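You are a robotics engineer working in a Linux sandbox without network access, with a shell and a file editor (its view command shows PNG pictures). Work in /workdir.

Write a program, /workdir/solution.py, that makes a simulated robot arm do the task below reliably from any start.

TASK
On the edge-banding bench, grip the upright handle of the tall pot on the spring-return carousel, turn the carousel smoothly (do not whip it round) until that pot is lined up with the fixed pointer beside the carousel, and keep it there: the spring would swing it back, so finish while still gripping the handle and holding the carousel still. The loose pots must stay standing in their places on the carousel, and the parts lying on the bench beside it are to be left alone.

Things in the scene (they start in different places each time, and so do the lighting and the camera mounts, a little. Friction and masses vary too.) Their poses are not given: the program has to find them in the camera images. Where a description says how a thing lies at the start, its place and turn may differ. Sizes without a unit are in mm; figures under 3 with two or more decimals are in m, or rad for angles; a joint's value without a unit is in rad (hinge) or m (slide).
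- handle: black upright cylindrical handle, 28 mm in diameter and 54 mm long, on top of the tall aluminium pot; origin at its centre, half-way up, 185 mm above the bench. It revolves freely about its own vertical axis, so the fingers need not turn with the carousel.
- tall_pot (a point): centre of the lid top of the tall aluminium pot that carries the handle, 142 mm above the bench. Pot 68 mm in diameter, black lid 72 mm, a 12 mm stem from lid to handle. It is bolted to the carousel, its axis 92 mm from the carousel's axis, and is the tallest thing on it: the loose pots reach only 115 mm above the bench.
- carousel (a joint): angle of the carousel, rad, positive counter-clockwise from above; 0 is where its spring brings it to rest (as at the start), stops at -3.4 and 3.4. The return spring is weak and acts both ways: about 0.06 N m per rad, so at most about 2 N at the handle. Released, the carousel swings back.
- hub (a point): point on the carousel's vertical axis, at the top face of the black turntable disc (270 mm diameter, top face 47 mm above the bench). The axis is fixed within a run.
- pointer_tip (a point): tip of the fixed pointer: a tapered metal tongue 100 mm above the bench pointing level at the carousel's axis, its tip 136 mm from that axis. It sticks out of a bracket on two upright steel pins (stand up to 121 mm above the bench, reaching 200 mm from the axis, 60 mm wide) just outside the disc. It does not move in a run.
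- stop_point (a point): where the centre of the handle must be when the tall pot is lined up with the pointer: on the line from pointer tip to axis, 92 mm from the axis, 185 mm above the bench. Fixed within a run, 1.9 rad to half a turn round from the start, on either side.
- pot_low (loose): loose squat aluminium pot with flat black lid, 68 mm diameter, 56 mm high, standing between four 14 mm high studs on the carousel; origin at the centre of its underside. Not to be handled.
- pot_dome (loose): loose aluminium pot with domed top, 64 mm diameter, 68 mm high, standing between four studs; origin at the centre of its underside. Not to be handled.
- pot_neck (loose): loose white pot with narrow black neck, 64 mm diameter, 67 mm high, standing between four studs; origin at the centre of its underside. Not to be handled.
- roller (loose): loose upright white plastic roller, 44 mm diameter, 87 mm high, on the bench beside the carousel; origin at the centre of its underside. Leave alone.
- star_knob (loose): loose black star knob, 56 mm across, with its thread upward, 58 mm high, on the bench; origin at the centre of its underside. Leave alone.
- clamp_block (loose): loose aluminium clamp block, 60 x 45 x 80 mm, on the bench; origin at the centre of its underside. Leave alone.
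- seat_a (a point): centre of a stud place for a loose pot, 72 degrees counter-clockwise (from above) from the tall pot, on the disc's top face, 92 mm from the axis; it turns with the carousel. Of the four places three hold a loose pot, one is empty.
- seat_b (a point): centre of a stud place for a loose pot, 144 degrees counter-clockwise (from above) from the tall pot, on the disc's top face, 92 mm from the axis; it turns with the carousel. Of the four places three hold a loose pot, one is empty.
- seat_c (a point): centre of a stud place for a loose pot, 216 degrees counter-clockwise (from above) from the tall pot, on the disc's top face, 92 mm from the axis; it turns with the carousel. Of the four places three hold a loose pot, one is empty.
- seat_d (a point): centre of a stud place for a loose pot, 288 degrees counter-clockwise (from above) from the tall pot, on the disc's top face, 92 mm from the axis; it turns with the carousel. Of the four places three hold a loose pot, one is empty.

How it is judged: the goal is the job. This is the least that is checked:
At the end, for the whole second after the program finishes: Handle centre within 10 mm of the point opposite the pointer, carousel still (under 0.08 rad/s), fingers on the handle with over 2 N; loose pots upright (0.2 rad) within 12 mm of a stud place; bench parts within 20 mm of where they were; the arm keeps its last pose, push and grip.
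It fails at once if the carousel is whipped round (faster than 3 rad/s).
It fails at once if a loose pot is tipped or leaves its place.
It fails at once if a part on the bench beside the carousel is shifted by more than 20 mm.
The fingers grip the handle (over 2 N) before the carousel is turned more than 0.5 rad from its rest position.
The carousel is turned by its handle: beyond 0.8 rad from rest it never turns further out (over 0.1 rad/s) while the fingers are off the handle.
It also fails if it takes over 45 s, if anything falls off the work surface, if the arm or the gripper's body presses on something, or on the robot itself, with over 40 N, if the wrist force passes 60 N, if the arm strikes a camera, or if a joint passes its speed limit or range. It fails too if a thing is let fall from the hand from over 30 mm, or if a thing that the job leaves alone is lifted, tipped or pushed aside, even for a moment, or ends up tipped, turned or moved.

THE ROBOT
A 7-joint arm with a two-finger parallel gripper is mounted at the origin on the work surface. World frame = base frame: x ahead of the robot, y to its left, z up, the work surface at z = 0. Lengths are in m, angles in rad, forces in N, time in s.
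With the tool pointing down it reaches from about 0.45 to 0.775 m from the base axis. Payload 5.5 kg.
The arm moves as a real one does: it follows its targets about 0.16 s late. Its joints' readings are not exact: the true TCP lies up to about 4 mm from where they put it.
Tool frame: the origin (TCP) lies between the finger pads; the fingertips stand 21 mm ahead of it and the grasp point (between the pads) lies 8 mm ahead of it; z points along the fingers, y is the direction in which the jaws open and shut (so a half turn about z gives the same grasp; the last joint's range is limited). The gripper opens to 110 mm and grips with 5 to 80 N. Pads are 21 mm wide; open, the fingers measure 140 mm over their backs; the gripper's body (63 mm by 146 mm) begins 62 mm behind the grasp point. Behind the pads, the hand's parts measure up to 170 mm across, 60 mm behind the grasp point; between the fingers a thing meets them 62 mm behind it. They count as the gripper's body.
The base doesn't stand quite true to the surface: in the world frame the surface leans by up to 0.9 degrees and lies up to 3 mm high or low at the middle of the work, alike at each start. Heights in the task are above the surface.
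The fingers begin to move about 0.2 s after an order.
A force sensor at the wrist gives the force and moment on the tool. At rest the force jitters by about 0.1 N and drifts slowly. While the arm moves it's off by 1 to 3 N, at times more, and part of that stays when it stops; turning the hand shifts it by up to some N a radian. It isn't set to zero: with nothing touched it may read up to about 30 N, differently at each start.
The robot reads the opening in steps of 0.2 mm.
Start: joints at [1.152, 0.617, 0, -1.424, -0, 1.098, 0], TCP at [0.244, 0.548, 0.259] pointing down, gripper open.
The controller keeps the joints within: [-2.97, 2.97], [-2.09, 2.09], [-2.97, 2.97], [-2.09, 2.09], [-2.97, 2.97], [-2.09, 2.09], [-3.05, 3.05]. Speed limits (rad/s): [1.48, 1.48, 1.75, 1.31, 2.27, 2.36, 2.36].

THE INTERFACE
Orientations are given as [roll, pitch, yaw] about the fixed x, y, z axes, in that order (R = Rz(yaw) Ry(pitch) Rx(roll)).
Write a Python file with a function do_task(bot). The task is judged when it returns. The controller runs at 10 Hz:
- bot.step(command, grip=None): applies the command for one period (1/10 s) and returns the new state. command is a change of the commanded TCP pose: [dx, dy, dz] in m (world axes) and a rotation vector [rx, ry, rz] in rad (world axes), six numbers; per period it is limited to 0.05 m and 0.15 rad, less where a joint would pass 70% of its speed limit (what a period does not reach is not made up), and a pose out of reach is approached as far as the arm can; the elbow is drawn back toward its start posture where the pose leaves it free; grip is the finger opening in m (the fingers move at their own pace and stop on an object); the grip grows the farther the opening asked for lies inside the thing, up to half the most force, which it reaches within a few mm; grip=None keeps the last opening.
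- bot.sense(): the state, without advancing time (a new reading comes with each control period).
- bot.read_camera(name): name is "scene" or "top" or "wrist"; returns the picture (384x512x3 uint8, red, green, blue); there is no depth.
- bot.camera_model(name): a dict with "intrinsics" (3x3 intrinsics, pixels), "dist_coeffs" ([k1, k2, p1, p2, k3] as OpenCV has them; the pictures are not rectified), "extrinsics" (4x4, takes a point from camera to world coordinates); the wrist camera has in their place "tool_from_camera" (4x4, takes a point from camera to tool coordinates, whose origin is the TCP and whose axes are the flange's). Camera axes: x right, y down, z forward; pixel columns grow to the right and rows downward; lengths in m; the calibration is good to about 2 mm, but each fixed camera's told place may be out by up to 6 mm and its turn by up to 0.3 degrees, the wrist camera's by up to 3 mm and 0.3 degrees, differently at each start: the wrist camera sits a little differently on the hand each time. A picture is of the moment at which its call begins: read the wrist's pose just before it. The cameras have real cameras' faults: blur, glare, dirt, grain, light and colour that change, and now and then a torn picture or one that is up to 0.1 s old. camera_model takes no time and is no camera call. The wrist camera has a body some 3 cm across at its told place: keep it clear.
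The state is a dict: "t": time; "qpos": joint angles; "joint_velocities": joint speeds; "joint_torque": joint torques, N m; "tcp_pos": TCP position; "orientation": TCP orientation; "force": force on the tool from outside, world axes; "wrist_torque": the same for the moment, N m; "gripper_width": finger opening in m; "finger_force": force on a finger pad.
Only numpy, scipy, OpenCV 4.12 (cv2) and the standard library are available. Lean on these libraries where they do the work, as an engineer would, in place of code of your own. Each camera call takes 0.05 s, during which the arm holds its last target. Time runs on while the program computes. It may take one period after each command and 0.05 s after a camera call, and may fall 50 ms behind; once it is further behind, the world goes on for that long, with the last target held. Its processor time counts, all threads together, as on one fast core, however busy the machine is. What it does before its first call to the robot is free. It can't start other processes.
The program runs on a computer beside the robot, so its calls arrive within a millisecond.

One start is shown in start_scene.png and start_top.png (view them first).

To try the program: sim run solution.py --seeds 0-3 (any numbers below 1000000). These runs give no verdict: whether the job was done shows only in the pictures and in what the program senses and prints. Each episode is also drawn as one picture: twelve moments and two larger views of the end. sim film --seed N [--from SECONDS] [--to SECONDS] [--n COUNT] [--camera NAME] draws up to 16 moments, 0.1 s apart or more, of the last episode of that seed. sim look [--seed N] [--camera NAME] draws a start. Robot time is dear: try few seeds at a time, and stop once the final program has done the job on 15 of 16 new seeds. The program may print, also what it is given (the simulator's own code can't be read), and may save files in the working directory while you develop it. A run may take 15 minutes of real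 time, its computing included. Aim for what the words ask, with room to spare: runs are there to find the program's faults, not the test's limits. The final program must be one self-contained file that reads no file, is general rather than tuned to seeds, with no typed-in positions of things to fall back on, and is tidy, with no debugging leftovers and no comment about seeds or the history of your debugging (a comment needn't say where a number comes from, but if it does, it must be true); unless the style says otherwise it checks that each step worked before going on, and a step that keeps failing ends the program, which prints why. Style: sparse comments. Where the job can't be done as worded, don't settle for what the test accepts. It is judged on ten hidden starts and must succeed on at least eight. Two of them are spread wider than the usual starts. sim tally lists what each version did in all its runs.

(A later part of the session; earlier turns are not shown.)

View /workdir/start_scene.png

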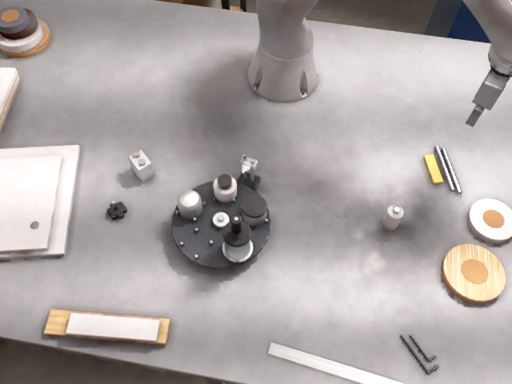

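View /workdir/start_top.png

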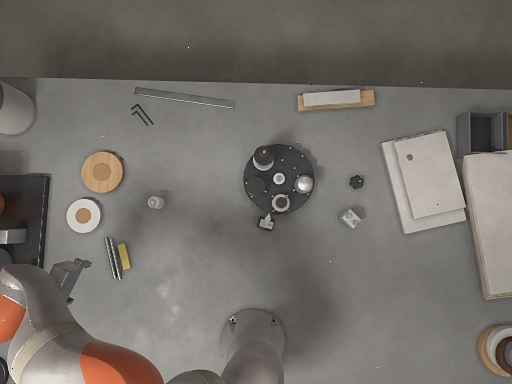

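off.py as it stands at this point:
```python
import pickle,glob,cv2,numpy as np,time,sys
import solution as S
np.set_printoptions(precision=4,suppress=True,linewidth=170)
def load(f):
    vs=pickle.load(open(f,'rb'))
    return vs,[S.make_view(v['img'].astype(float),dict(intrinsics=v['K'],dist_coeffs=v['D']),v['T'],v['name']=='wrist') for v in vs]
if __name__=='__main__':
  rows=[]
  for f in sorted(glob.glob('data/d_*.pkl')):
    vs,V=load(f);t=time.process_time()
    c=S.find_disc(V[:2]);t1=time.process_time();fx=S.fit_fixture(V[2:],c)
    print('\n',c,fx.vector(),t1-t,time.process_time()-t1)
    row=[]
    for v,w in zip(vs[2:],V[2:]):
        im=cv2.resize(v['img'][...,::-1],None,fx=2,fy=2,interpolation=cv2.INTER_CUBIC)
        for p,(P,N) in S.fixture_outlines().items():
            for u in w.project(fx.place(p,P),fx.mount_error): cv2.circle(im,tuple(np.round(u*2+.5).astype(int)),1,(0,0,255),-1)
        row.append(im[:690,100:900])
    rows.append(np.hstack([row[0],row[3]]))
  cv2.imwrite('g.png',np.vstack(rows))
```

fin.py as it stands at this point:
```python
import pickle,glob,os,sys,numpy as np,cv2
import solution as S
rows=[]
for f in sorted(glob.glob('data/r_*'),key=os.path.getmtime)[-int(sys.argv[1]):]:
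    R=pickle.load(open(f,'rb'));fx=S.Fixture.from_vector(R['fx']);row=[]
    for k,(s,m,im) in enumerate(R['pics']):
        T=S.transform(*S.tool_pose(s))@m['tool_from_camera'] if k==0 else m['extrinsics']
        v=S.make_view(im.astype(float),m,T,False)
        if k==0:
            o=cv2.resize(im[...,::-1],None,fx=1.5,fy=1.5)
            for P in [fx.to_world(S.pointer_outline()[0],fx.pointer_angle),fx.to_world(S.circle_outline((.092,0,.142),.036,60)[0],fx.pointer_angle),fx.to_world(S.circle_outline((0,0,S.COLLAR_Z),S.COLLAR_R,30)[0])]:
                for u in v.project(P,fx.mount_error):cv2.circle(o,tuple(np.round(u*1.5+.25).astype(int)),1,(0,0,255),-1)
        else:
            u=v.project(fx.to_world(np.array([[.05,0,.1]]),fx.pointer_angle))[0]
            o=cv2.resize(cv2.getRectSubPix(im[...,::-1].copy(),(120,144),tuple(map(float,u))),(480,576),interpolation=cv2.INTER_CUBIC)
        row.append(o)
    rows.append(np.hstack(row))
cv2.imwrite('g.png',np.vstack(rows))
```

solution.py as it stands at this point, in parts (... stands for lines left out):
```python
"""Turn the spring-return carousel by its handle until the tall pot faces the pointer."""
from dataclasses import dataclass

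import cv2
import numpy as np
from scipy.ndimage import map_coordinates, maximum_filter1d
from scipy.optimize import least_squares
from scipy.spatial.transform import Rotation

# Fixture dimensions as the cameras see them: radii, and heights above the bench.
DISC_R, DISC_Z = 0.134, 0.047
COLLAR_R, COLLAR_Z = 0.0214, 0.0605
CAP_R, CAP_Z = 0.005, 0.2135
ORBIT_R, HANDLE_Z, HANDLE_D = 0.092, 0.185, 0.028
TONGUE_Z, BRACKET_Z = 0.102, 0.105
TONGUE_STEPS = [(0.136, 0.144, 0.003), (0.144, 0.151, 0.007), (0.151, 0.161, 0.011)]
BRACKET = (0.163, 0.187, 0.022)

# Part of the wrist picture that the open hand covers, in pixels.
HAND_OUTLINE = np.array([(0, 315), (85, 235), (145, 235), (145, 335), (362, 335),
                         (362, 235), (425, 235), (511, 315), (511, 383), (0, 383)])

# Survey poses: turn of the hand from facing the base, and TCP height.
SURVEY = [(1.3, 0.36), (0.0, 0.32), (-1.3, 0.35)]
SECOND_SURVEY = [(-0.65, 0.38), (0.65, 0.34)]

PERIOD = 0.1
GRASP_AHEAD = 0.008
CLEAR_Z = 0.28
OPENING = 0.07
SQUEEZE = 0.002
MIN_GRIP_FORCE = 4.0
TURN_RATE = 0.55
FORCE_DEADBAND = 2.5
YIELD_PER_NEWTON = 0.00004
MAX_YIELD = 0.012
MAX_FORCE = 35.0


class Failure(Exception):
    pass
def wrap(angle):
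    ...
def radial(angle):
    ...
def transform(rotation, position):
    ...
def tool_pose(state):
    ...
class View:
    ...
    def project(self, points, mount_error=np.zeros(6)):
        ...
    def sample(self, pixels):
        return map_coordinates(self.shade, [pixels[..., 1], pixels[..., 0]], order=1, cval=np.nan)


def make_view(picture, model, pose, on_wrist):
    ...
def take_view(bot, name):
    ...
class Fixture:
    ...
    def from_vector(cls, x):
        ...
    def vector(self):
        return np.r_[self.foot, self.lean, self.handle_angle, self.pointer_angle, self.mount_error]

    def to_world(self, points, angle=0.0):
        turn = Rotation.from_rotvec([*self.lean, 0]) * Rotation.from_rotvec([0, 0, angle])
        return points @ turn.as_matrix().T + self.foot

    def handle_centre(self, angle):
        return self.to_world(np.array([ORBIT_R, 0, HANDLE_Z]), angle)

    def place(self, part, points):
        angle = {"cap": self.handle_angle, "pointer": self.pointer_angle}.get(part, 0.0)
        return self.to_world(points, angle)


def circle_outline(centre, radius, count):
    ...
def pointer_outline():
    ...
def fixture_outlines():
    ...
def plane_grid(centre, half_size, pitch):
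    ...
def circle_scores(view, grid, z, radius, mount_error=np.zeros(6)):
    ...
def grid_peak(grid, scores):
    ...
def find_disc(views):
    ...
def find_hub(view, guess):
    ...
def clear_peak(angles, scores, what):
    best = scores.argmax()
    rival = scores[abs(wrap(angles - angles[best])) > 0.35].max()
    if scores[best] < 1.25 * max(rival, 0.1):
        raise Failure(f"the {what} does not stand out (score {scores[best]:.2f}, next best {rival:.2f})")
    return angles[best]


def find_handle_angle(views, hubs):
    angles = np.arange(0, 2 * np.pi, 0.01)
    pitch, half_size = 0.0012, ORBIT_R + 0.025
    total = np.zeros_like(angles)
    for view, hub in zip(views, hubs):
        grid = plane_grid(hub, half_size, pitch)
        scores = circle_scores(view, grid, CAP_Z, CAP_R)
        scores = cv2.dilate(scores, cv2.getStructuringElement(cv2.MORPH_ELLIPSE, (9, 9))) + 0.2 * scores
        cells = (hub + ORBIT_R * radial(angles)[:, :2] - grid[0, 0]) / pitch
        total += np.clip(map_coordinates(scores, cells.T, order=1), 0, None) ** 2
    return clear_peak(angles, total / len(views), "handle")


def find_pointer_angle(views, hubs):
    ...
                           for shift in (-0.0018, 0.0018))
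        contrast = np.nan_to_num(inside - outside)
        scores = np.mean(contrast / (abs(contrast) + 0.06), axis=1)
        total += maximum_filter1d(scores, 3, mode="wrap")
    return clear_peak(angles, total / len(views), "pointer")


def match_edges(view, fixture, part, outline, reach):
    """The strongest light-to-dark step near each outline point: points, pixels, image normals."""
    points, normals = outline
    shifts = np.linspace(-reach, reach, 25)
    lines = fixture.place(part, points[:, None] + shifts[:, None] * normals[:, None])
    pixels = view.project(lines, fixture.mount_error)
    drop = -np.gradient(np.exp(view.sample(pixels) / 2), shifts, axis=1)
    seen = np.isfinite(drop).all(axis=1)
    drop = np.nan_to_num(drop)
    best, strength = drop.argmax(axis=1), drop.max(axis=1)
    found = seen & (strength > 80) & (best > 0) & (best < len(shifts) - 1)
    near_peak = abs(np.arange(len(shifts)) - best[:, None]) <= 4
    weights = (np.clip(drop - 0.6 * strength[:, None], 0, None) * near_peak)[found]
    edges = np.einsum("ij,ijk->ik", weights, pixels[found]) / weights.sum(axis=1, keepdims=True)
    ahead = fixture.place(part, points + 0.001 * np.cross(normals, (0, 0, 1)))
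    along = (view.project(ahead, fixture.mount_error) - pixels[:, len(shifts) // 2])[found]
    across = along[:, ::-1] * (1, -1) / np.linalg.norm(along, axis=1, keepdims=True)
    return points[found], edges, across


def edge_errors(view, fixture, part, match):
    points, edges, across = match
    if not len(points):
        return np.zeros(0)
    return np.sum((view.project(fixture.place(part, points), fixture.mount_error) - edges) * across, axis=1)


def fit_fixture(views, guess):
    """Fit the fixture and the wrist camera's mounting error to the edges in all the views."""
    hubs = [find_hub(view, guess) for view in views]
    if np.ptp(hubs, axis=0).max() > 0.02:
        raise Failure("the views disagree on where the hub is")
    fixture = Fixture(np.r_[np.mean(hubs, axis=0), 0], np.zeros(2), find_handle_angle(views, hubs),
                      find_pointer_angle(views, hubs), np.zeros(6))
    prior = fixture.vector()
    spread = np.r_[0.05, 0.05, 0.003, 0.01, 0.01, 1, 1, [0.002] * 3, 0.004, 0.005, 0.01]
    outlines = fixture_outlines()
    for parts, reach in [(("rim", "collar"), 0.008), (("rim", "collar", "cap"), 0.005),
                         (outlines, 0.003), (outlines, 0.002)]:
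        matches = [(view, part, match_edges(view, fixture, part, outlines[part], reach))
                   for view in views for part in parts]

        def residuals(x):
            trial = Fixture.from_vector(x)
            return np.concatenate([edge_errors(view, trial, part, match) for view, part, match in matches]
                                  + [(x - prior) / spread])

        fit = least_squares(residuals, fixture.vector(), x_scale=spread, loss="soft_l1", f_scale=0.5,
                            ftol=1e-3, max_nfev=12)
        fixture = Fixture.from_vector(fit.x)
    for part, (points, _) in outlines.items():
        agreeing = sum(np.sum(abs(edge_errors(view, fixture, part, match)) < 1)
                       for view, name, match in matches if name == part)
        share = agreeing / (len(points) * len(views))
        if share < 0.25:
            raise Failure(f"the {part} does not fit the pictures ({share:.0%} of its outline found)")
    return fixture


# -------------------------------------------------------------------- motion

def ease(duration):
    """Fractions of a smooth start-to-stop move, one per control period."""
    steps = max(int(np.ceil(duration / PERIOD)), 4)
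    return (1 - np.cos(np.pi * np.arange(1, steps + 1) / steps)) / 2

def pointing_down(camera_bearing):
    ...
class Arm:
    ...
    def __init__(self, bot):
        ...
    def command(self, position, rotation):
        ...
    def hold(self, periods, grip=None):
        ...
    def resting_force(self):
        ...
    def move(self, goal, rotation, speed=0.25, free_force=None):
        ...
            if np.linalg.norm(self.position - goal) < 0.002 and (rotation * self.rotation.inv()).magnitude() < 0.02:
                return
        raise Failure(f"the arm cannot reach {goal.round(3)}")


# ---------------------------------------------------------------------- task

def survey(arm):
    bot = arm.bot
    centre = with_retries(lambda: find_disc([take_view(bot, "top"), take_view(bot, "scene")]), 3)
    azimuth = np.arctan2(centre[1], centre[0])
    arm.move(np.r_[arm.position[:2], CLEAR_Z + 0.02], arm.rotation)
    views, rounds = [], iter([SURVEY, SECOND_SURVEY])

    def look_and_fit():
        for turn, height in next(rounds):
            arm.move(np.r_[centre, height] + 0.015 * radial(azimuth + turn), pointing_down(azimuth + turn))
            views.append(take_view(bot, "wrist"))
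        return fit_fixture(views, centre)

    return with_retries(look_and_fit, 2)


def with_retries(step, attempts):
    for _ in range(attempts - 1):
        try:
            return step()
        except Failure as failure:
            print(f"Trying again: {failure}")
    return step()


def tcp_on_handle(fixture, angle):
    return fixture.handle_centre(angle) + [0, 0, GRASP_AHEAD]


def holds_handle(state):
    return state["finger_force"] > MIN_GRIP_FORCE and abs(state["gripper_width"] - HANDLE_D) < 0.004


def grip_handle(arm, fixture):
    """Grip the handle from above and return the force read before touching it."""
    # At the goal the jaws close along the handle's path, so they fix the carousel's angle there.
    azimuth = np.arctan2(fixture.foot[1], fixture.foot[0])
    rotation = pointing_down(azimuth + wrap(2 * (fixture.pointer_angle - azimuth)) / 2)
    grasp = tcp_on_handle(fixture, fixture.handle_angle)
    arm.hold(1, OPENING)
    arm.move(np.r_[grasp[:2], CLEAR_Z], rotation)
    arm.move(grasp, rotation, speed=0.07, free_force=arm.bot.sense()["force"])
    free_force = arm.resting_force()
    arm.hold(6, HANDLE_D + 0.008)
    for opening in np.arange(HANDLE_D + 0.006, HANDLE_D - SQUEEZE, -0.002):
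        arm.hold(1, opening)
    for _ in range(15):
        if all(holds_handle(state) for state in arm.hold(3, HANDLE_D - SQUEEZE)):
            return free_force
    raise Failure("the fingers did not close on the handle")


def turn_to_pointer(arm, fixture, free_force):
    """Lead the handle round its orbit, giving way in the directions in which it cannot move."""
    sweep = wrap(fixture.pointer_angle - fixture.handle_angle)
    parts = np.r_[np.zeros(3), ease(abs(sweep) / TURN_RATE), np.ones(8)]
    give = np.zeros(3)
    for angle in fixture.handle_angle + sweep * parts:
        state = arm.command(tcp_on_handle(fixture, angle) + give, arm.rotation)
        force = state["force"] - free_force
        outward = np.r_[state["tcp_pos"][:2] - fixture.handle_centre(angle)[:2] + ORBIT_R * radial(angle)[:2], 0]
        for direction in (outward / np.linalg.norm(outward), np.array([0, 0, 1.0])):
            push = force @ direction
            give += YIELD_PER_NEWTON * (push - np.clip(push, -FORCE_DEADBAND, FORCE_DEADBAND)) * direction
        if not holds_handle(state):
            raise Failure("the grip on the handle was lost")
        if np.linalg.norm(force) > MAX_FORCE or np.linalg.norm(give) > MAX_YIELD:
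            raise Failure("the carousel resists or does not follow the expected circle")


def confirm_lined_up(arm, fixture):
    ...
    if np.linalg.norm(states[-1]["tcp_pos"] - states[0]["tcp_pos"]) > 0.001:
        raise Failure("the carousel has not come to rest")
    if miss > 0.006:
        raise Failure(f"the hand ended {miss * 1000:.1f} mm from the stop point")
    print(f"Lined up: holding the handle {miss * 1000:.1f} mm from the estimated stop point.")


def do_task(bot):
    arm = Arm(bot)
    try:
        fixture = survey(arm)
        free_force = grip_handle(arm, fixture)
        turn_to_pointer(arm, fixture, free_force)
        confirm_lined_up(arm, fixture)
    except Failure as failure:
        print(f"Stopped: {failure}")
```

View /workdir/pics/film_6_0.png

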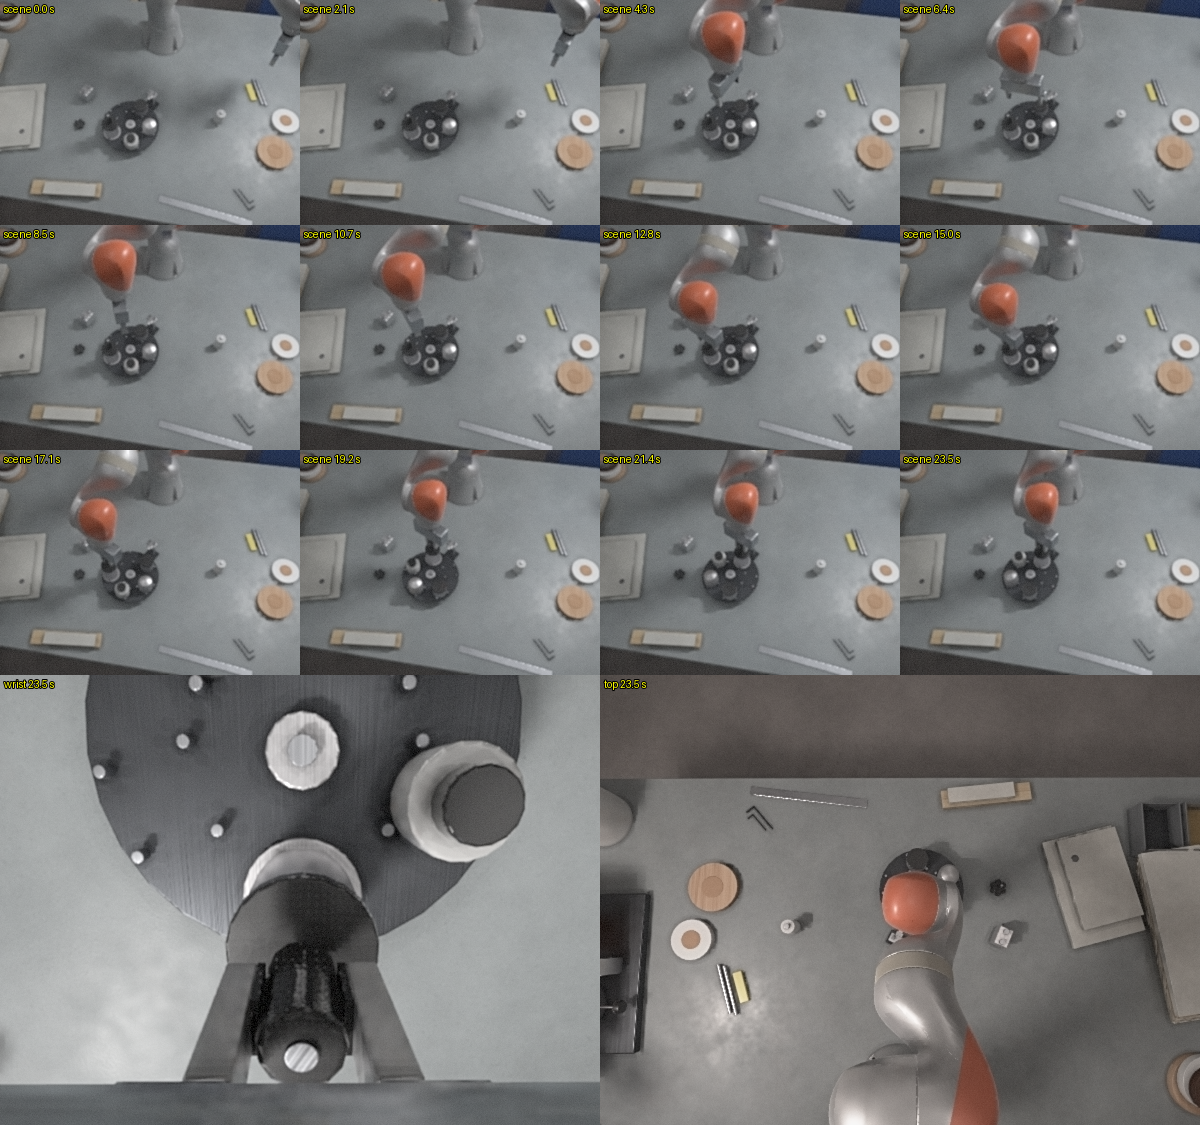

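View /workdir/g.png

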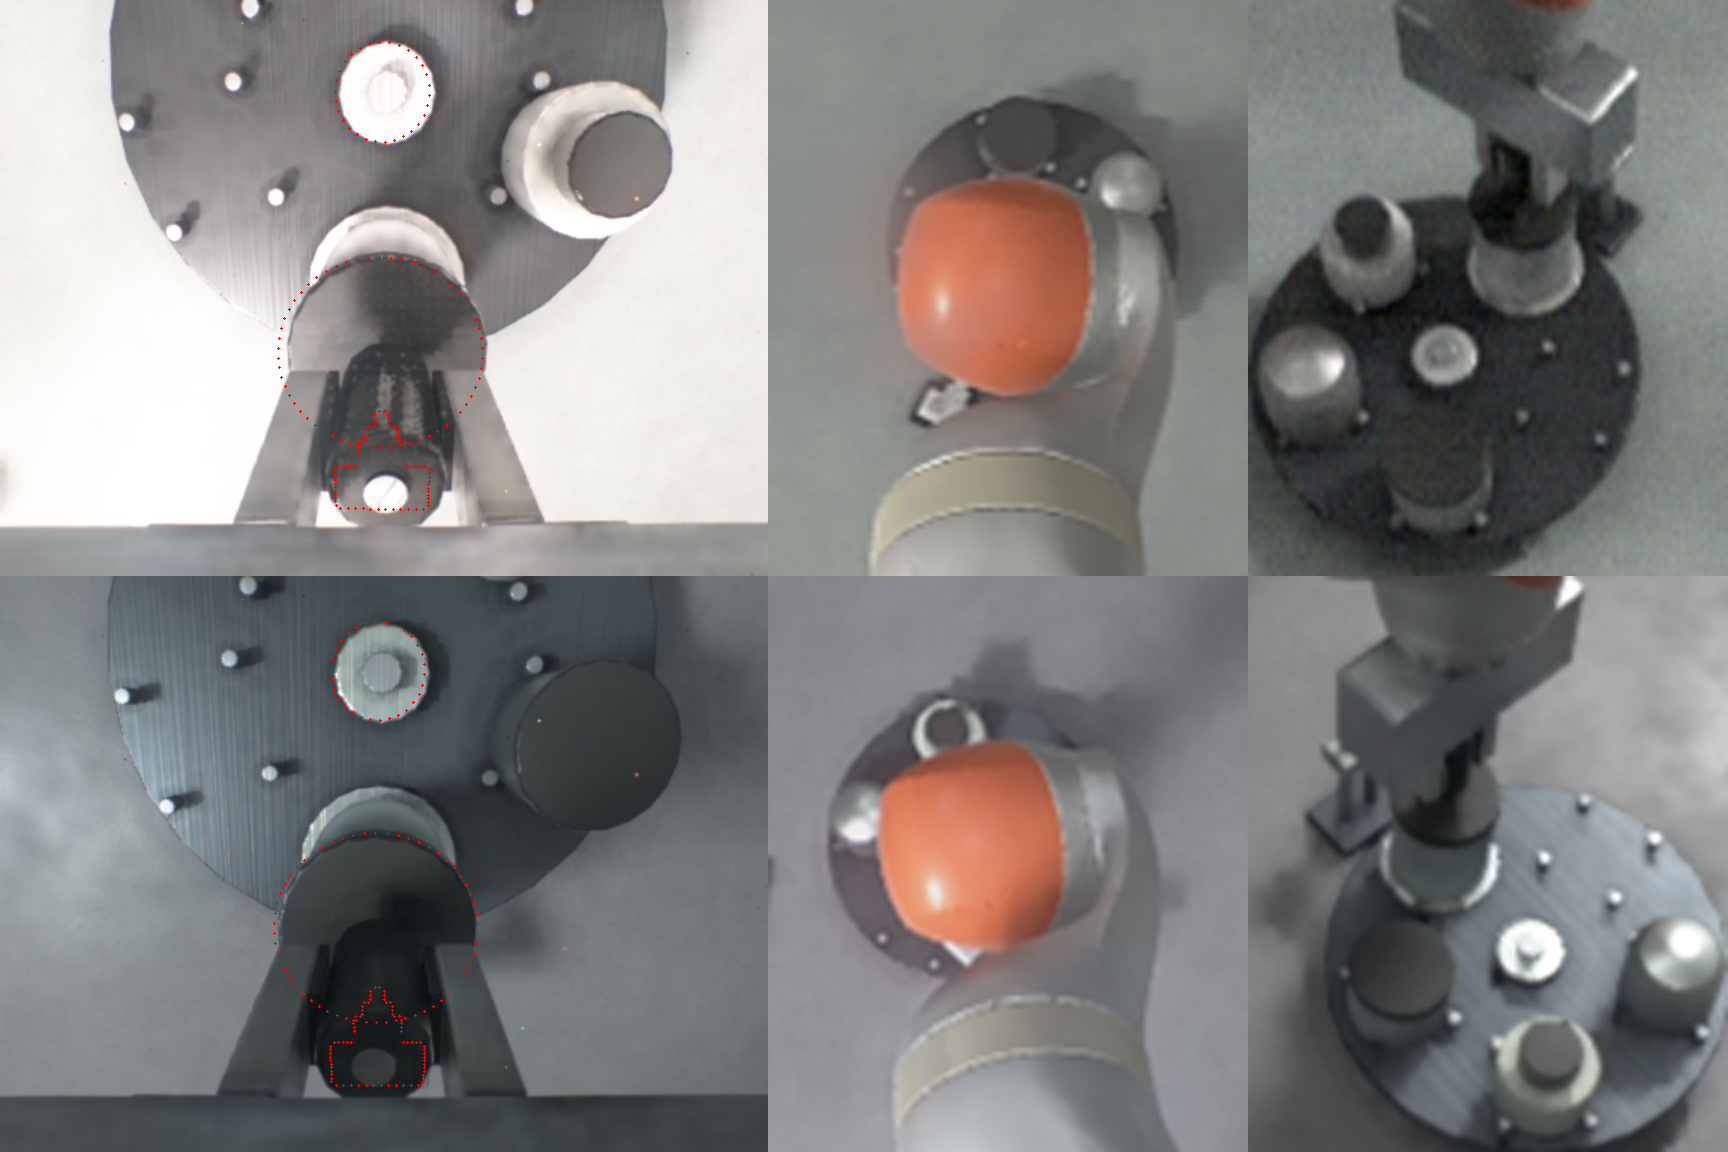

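```bash
cd /workdir; cat > conv.py <<'E'
from off import *
import scipy.optimize as so
def ls(f,x,**k):
    r=so.least_squares(f,x,**k);print('  ',x[5:7],'->',r.x,r.nfev,round(r.cost,1),len(r.fun),r.status);return r
S.least_squares=ls
for f in sorted(glob.glob('data/d_*.pkl')):
    vs,V=load(f);print(f);S.fit_fixture(V[2:],S.find_disc(V[:2]))
for f in sorted(glob.glob('data/r_*.pkl')):
    R=pickle.load(open(f,'rb'));print(f);S.fit_fixture([S.View(*v) for v in R['views']],R['guess'])
E
python3 conv.py
```

```text
data/d_555_65.pkl
   [5.83  1.576] -> [ 0.5456  0.0649 -0.0006 -0.0156  0.0089  5.83    1.576  -0.001  -0.0012 -0.0006 -0.0002  0.0039 -0.0193] 7 143.5 506 2
   [5.83  1.576] -> [ 0.5455  0.0649 -0.0007 -0.0135  0.0117  5.8217  1.576  -0.0014 -0.0014 -0.0007 -0.0005  0.0053 -0.0267] 12 89.0 566 2
   [5.8217 1.576 ] -> [ 0.5456  0.0652 -0.0004 -0.0097  0.0098  5.8222  1.5775 -0.0009 -0.0012 -0.0005 -0.0002  0.0036 -0.0207] 5 74.9 658 2
   [5.8222 1.5775] -> [ 0.5455  0.0652 -0.0004 -0.0101  0.0107  5.818   1.5781 -0.0007 -0.0014 -0.0005 -0.0008  0.003  -0.0182] 4 59.8 647 2
data/d_605_-74.pkl
   [5.27  2.656] -> [ 0.6034 -0.073   0.0014 -0.0084  0.0071  5.27    2.656  -0.0004 -0.0008  0.0003 -0.0001  0.0038 -0.0025] 7 106.3 529 2
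   [5.27  2.656] -> [ 0.6034 -0.073   0.0015 -0.009   0.0068  5.2751  2.656  -0.0012 -0.0006  0.0003  0.0005  0.0064 -0.0099] 4 80.4 603 2
   [5.2751 2.656 ] -> [ 0.6034 -0.0729  0.0014 -0.0086  0.0073  5.2745  2.6699 -0.0012 -0.0006  0.0003  0.0006  0.0062 -0.0108] 9 76.7 724 2
   [5.2745 2.6699] -> [ 0.6034 -0.0728  0.0013 -0.009   0.0083  5.2752  2.6769 -0.0015 -0.0006  0.0003  0.0005  0.0071 -0.0136] 4 65.0 780 2
data/d_625_155.pkl
   [1.   3.92] -> [ 0.606   0.1602 -0.0002 -0.0129  0.0118  1.      3.92    0.0017  0.0002 -0.      0.0008  0.004  -0.0119] 8 204.1 475 2
   [1.   3.92] -> [ 0.6061  0.16   -0.0004 -0.0095  0.0091  1.0277  3.92    0.0011  0.0002 -0.0001  0.0011  0.0066 -0.023 ] 12 108.4 519 2
   [1.0277 3.92  ] -> [ 0.6061  0.1601 -0.0008 -0.0099  0.0086  1.0231  3.9152  0.0013  0.0002 -0.0003  0.0013  0.0061 -0.0188] 3 90.3 612 2
   [1.0231 3.9152] -> [ 0.6062  0.1601 -0.0008 -0.01    0.009   1.0246  3.916   0.0011 -0.     -0.0003  0.0009  0.0065 -0.02  ] 3 65.9 602 2
data/r_0.6036_-0.0727.pkl
   [5.28  2.656] -> [ 0.6036 -0.0729  0.0015 -0.0095  0.005   5.28    2.656   0.0005 -0.0004  0.0004  0.001   0.0014  0.0006] 8 78.3 395 2
   [5.28  2.656] -> [ 0.6036 -0.0729  0.0015 -0.0097  0.0067  5.2613  2.656   0.0001 -0.0006  0.0004  0.0008  0.0022  0.0019] 12 53.9 457 2
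   [5.2613 2.656 ] -> [ 0.6036 -0.0728  0.0013 -0.0099  0.0098  5.2553  2.6623  0.0001 -0.0009  0.0003  0.0003  0.0021  0.0018] 5 58.8 607 2
   [5.2553 2.6623] -> [ 0.6036 -0.0727  0.0013 -0.0095  0.0094  5.2562  2.6626  0.0001 -0.0008  0.0003  0.0005  0.0021  0.0018] 3 48.1 594 2
data/r_0.6064_0.1607.pkl
   [1.    3.912] -> [ 0.6065  0.1605 -0.0001 -0.0124  0.0068  1.      3.912   0.0033  0.0004  0.0001  0.0015 -0.0002 -0.0029] 6 144.8 356 2
   [1.    3.912] -> [ 0.6064  0.1606 -0.0005 -0.0086  0.0083  1.0052  3.912   0.0031  0.0003 -0.0001  0.0016  0.0004 -0.002 ] 5 71.5 405 2
   [1.0052 3.912 ] -> [ 0.6064  0.1607 -0.0006 -0.0087  0.0077  1.0038  3.9271  0.0031  0.0003 -0.0002  0.0015  0.0006 -0.0016] 11 56.9 509 2
   [1.0038 3.9271] -> [ 0.6064  0.1607 -0.0006 -0.0091  0.0074  1.0022  3.9294  0.0031  0.0002 -0.0002  0.0012  0.0005 -0.0017] 3 39.3 536 2
```

```bash
cd /workdir; python3 - <<'E'
s=open('solution.py').read()
a=s.index("def find_handle_angle");b=s.index("def match_edges")
s=s[:a]+'''def find_handle_angle(views, fixture):
    angles = np.arange(0, 2 * np.pi, 0.01)
    pitch = 0.0012
    centre = fixture.to_world(np.array([0, 0, CAP_Z]))
    grid = plane_grid(centre, ORBIT_R + 0.02, pitch)
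    cells = ((centre + ORBIT_R * radial(angles))[:, :2] - grid[0, 0]) / pitch
    slack = cv2.getStructuringElement(cv2.MORPH_ELLIPSE, (7, 7))
    total = np.zeros_like(angles)
    for view in views:
        scores = circle_scores(view, grid, centre[2], CAP_R, fixture.mount_error)
        scores = 0.8 * cv2.dilate(scores, slack) + 0.2 * scores
        total += np.clip(map_coordinates(scores, cells.T, order=1), 0, None) ** 2
    return clear_peak(angles, total / len(views), "handle")


def find_pointer_angle(views, fixture):
    angles = np.arange(0, 2 * np.pi, 0.007)
    points, normals = pointer_outline()
    turns = Rotation.from_rotvec(np.outer(angles, (0, 0, 1))).as_matrix().transpose(0, 2, 1)
    sides = fixture.to_world(np.array([(points + shift * normals) @ turns for shift in (-0.0018, 0.0018)]))
    total = np.zeros_like(angles)
    for view in views:
        inside, outside = view.sample(view.project(sides, fixture.mount_error))
        contrast = np.nan_to_num(inside - outside)
        total += np.mean(contrast / (abs(contrast) + 0.06), axis=1)
    return clear_peak(angles, total / len(views), "pointer")


'''+s[b:]
a=s.index("def fit_fixture");b=s.index("# -------------------------------------------------------------------- motion")
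s=s[:a]+'''def refine(views, fixture, parts, reach):
    """Fit the fixture and the wrist camera's mounting error to the edges of the named parts."""
    outlines = fixture_outlines()
    matches = [(view, part, match_edges(view, fixture, part, outlines[part], reach))
               for view in views for part in parts]
    prior = Fixture(np.r_[fixture.foot[:2], 0], np.zeros(2), fixture.handle_angle,
                    fixture.pointer_angle, np.zeros(6)).vector()
    spread = np.r_[0.02, 0.02, 0.003, 0.01, 0.01, 0.1, 0.1, [0.0015] * 3, [0.002] * 3]

    def residuals(x):
        trial = Fixture.from_vector(x)
        errors = np.concatenate([edge_errors(view, trial, part, match) for view, part, match in matches])
        # Outlying edges are damped here, not by the solver's loss, so the prior keeps its weight.
        return np.r_[errors / (1 + (errors / 0.7) ** 2) ** 0.25, (x - prior) / spread]

    fit = least_squares(residuals, fixture.vector(), x_scale=spread, ftol=1e-3, max_nfev=12)
    return Fixture.from_vector(fit.x)


def fit_fixture(views, guess):
    hubs = [find_hub(view, guess) for view in views]
    fixture = Fixture(np.r_[np.median(hubs, axis=0), 0], np.zeros(2), 0.0, 0.0, np.zeros(6))
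    for reach in (0.008, 0.003):
        fixture = refine(views, fixture, ["rim", "collar"], reach)
    fixture.handle_angle = find_handle_angle(views, fixture)
    fixture = refine(views, fixture, ["rim", "collar", "cap"], 0.004)
    fixture.pointer_angle = find_pointer_angle(views, fixture)
    for reach in (0.003, 0.002):
        fixture = refine(views, fixture, ["rim", "collar", "cap", "pointer"], reach)
    for part, outline in fixture_outlines().items():
        errors = np.concatenate([edge_errors(view, fixture, part, match_edges(view, fixture, part, outline, 0.002))
                                 for view in views])
        share = np.sum(abs(errors) < 1) / (len(outline[0]) * len(views))
        if share < 0.2:
            raise Failure(f"the {part} does not fit the pictures ({share:.0%} of its outline found)")
    return fixture


'''+s[b:]
s=s.replace("map_coordinates, maximum_filter1d","map_coordinates")
s=s.replace('''# Survey poses: turn of the hand from facing the base, and TCP height.
SURVEY = [(1.3, 0.36), (0.0, 0.32), (-1.3, 0.35)]
SECOND_SURVEY = [(-0.65, 0.38), (0.65, 0.34)]''','''# Survey poses: turn of the hand, sideways offset from the hub, and TCP height.
# Turns and offsets together make the wrist camera's mounting error observable.
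SURVEY = [(1.3, 0.04, 0.36), (0.0, 0.03, 0.33), (-1.3, -0.04, 0.35)]
SECOND_SURVEY = [(-0.65, 0.04, 0.38), (0.65, -0.04, 0.34)]''')
s=s.replace('''        for turn, height in next(rounds):
            arm.move(np.r_[centre, height] + 0.015 * radial(azimuth + turn), pointing_down(azimuth + turn))
''','''        for turn, sideways, height in next(rounds):
            rotation = pointing_down(azimuth + turn)
            arm.move(np.r_[centre, height] + rotation.apply([-0.015, sideways, 0]), rotation)
''')
s=s.replace("for _ in range(15):\n        if all(holds","for _ in range(6):\n        if all(holds")
open('solution.py','w').write(s)
E
cat > conv.py <<'E'
from off import *
import os
cp=S.clear_peak
def c2(a,s,w):
    b=s.argmax();print('  %s %.3f %.2f/%.2f'%(w,a[b],s[b],s[abs(S.wrap(a-a[b]))>.35].max()),end='');return cp(a,s,w)
S.clear_peak=c2
def go(V,g):
    fx=S.fit_fixture(V,g)
    sh=[np.sum(abs(np.concatenate([S.edge_errors(v,fx,p,S.match_edges(v,fx,p,o,.002)) for v in V]))<1)/len(o[0])/len(V) for p,o in S.fixture_outlines().items()]
    print('  shares',np.round(sh,2),'coarse err',np.round((g-fx.foot[:2])*1000),'\n   ',fx.vector(),'sweep %.3f'%S.wrap(fx.pointer_angle-fx.handle_angle))
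if __name__=='__main__':
  if len(sys.argv)<2:
    for f in sorted(glob.glob('data/d_*.pkl')):
      vs,V=load(f);go(V[2:],S.find_disc(V[:2]))
  for f in sorted(glob.glob('data/r_*.pkl'),key=os.path.getmtime)[-int((sys.argv+[99])[1]):]:
    R=pickle.load(open(f,'rb'));go([S.View(*v) for v in R['views']],R['guess'])
E
python3 conv.py; python3 -c "
import solution as S;print(S.pointing_down(1.3).apply([0,.04,0]),S.pointing_down(-1.3).apply([0,-.04,0]))"
```

```text
  handle 5.800 0.65/0.12  pointer 1.596 0.74/0.13  shares [0.62 1.   0.95 0.86] coarse err [ 9. -0.] 
    [ 0.5456  0.0652 -0.0004 -0.0119  0.0108  5.7994  1.5936  0.0004 -0.0013 -0.0005 -0.0004 -0.0003 -0.0018] sweep 2.077
  handle 5.260 0.71/0.08  pointer 2.660 0.47/0.18  shares [0.72 0.92 1.   0.6 ] coarse err [ 2. -2.] 
    [ 0.6034 -0.0729  0.0014 -0.0085  0.0083  5.2629  2.6628 -0.0003 -0.0009  0.0001 -0.0002  0.0033 -0.0002] sweep -2.600
  handle 1.010 0.56/0.10  pointer 3.927 0.55/0.11  shares [0.51 0.98 0.85 0.75] coarse err [24. -5.] 
    [ 0.6063  0.1604 -0.0009 -0.0104  0.0079  1.0036  3.9281  0.0024  0.0002 -0.0002  0.001   0.0021 -0.001 ] sweep 2.924
  handle 5.260 0.70/0.07  pointer 2.660 0.47/0.19  shares [0.71 0.94 1.   0.61] coarse err [ 1. -2.] 
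    [ 0.6036 -0.0727  0.0014 -0.0086  0.0087  5.259   2.6634  0.0002 -0.0007  0.0001  0.0006  0.0018  0.0005] sweep -2.596
  handle 1.000 0.70/0.08  pointer 3.927 0.54/0.13  shares [0.55 1.   1.   0.69] coarse err [24. -6.] 
    [ 0.6064  0.1607 -0.0007 -0.0095  0.0074  1.0004  3.9283  0.003  -0.     -0.0002  0.0008  0.0006 -0.0003] sweep 2.928
[-3.85423274e-02  1.06999531e-02  4.89858720e-18] [-3.85423274e-02 -1.06999531e-02 -4.89858720e-18]
```

```bash
cd /workdir; python3 - <<'E'
s=open('solution.py').read()
a=s.index("def survey(arm)");b=s.index("def tcp_on_handle")
s=s[:a]+'''def with_retries(step, attempts):
    for attempt in range(attempts - 1):
        try:
            return step(attempt)
        except Failure as failure:
            print(f"Trying again: {failure}")
    return step(attempts - 1)


def survey(arm, centre, poses):
    arm.hold(4, FULL_OPENING)
    arm.move(np.r_[arm.position[:2], max(arm.position[2], CLEAR_Z)], arm.rotation)
    azimuth = np.arctan2(centre[1], centre[0])
    views = []
    for turn, sideways, height in poses:
        rotation = pointing_down(azimuth + turn)
        arm.move(np.r_[centre, height] + rotation.apply([-0.015, sideways, 0]), rotation)
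        views.append(take_view(arm.bot, "wrist"))
    return views


'''+s[b:]
s=s.replace('''SURVEY = [(1.3, 0.04, 0.36), (0.0, 0.03, 0.33), (-1.3, -0.04, 0.35)]
SECOND_SURVEY = [(-0.65, 0.04, 0.38), (0.65, -0.04, 0.34)]''','''SURVEYS = [[(1.3, 0.04, 0.36), (0.0, 0.03, 0.33), (-1.3, -0.04, 0.35)],
           [(-0.65, 0.04, 0.38), (0.65, -0.04, 0.34)]]''')
s=s.replace("OPENING = 0.07\n","FULL_OPENING = 0.11\nAPPROACH_OPENING = 0.07\n").replace("hold(1, OPENING)","hold(1, APPROACH_OPENING)")
s=s.replace("FORCE_DEADBAND = 2.5","FORCE_DEADBAND = 4.0").replace("YIELD_PER_NEWTON = 0.00004","YIELD_PER_NEWTON = 0.00005")
s=s.replace('''        outward = np.r_[state["tcp_pos"][:2] - fixture.handle_centre(angle)[:2] + ORBIT_R * radial(angle)[:2], 0]
''','''        outward = (state["tcp_pos"] - orbit_centre) * (1, 1, 0)
''').replace('''    give = np.zeros(3)
''','''    orbit_centre = fixture.to_world(np.array([0, 0, HANDLE_Z]))
    give = np.zeros(3)
''')
s=s.replace('''    def handle_centre(self, angle):
        return self.to_world(np.array([ORBIT_R, 0, HANDLE_Z]), angle)

''','').replace("return fixture.handle_centre(angle) + [0, 0, GRASP_AHEAD]","return fixture.to_world(np.array([ORBIT_R, 0, HANDLE_Z + GRASP_AHEAD]), angle)")
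a=s.index("def do_task")
s=s[:a]+'''def do_task(bot):
    arm = Arm(bot)
    views = []

    def locate(_):
        return find_disc([take_view(bot, "top"), take_view(bot, "scene")])

    def look_and_grip(attempt):
        views.extend(survey(arm, centre, SURVEYS[attempt]))
        fitted = fit_fixture(views, centre)
        return fitted, grip_handle(arm, fitted)

    try:
        centre = with_retries(locate, 3)
        fixture, free_force = with_retries(look_and_grip, len(SURVEYS))
        turn_to_pointer(arm, fixture, free_force)
        confirm_lined_up(arm, fixture)
    except Failure as failure:
        print(f"Stopped: {failure}")
'''
open('solution.py','w').write(s)
E
cat solution.py tail.txt > dev.py; sim run dev.py --seeds 2-6; python3 conv.py 5; python3 fin.py 5
```

View /workdir/g.png

```text
seed 2: ran (24.5 s, 0.4 s of it while the program computed)
  peaks (forces smoothed over 0.04 s; joint_speed as a share of its limit): {'wrist_N': 6.88, 'joint_speed': 0.49}
  printed:
    Lined up: holding the handle 0.3 mm from the estimated stop point.
    t 22.75 [ 0.5456  0.0653 -0.0003 -0.0059  0.0075  5.8109  1.5907  0.0009 -0.0011 -0.0004  0.0003 -0.0014 -0.0017]
seed 3: ran (22.59 s, 0.39 s of it while the program computed)
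  peaks (forces smoothed over 0.04 s; joint_speed as a share of its limit): {'wrist_N': 7.93, 'joint_speed': 0.49}
  printed:
    Lined up: holding the handle 0.9 mm from the estimated stop point.
    t 20.8417 [ 0.5935  0.0387  0.0008 -0.0095  0.0113  0.2237  2.5452  0.001   0.0008  0.0004  0.0002  0.0018 -0.001 ]
seed 4: ran (22.13 s, 0.43 s of it while the program computed)
  peaks (forces smoothed over 0.04 s; joint_speed as a share of its limit): {'wrist_N': 7.54, 'joint_speed': 0.5}
  printed:
    Lined up: holding the handle 0.5 mm from the estimated stop point.
    t 20.3833 [ 0.53    0.0513 -0.0015 -0.0051  0.0081  5.8384  1.9065  0.0013  0.0012 -0.     -0.0001  0.0003 -0.0015]
seed 5: ran (21.83 s, 0.43 s of it while the program computed)
  peaks (forces smoothed over 0.04 s; joint_speed as a share of its limit): {'wrist_N': 6.71, 'joint_speed': 0.57}
  printed:
    Lined up: holding the handle 0.5 mm from the estimated stop point.
    t 20.0833 [ 0.5281  0.0093 -0.     -0.0068  0.0081  6.0641  1.8264  0.0008  0.003   0.0009  0.0004 -0.0012 -0.0019]
seed 6: ran (23.87 s, 0.47 s of it while the program computed)
  peaks (forces smoothed over 0.04 s; joint_speed as a share of its limit): {'wrist_N': 5.51, 'joint_speed': 0.47}
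  printed:
    Lined up: holding the handle 0.3 mm from the estimated stop point.
    t 22.1167 [ 0.6195  0.054   0.0011 -0.008   0.0119  0.2719  3.002   0.0004  0.0003  0.0004 -0.0002  0.0009 -0.0009]
seed 2 drawn, picture: /workdir/pics/film_11_2.png
seed 3 drawn, picture: /workdir/pics/film_11_3.png
seed 4 drawn, picture: /workdir/pics/film_11_4.png
seed 5 drawn, picture: /workdir/pics/film_11_5.png
seed 6 drawn, picture: /workdir/pics/film_11_6.png
5 run
  handle 6.060 0.67/0.09  pointer 1.820 0.83/0.11  shares [0.73 1.   1.   0.88] coarse err [ 2. -4.] 
    [ 0.5281  0.0093 -0.     -0.0068  0.0081  6.0641  1.8264  0.0008  0.003   0.0009  0.0004 -0.0012 -0.0019] sweep 2.045
  handle 0.230 0.66/0.10  pointer 2.548 0.47/0.12  shares [0.74 1.   1.   0.78] coarse err [ 6. -4.] 
    [ 0.5935  0.0387  0.0008 -0.0095  0.0113  0.2237  2.5452  0.001   0.0008  0.0004  0.0002  0.0018 -0.001 ] sweep 2.322
  handle 5.840 0.69/0.09  pointer 1.911 0.51/0.12  shares [0.73 1.   0.95 0.75] coarse err [ 5. -1.] 
    [ 0.53    0.0513 -0.0015 -0.0051  0.0081  5.8384  1.9065  0.0013  0.0012 -0.     -0.0001  0.0003 -0.0015] sweep 2.351
  handle 5.810 0.48/0.08  pointer 1.589 0.74/0.09  shares [0.64 1.   0.65 0.83] coarse err [ 9. -0.] 
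    [ 0.5456  0.0653 -0.0003 -0.0059  0.0075  5.8109  1.5907  0.0009 -0.0011 -0.0004  0.0003 -0.0014 -0.0017] sweep 2.063
  handle 0.270 0.70/0.09  pointer 3.003 0.70/0.12  shares [0.74 1.   1.   0.79] coarse err [15.  1.] 
    [ 0.6195  0.054   0.0011 -0.008   0.0119  0.2719  3.002   0.0004  0.0003  0.0004 -0.0002  0.0009 -0.0009] sweep 2.730
```

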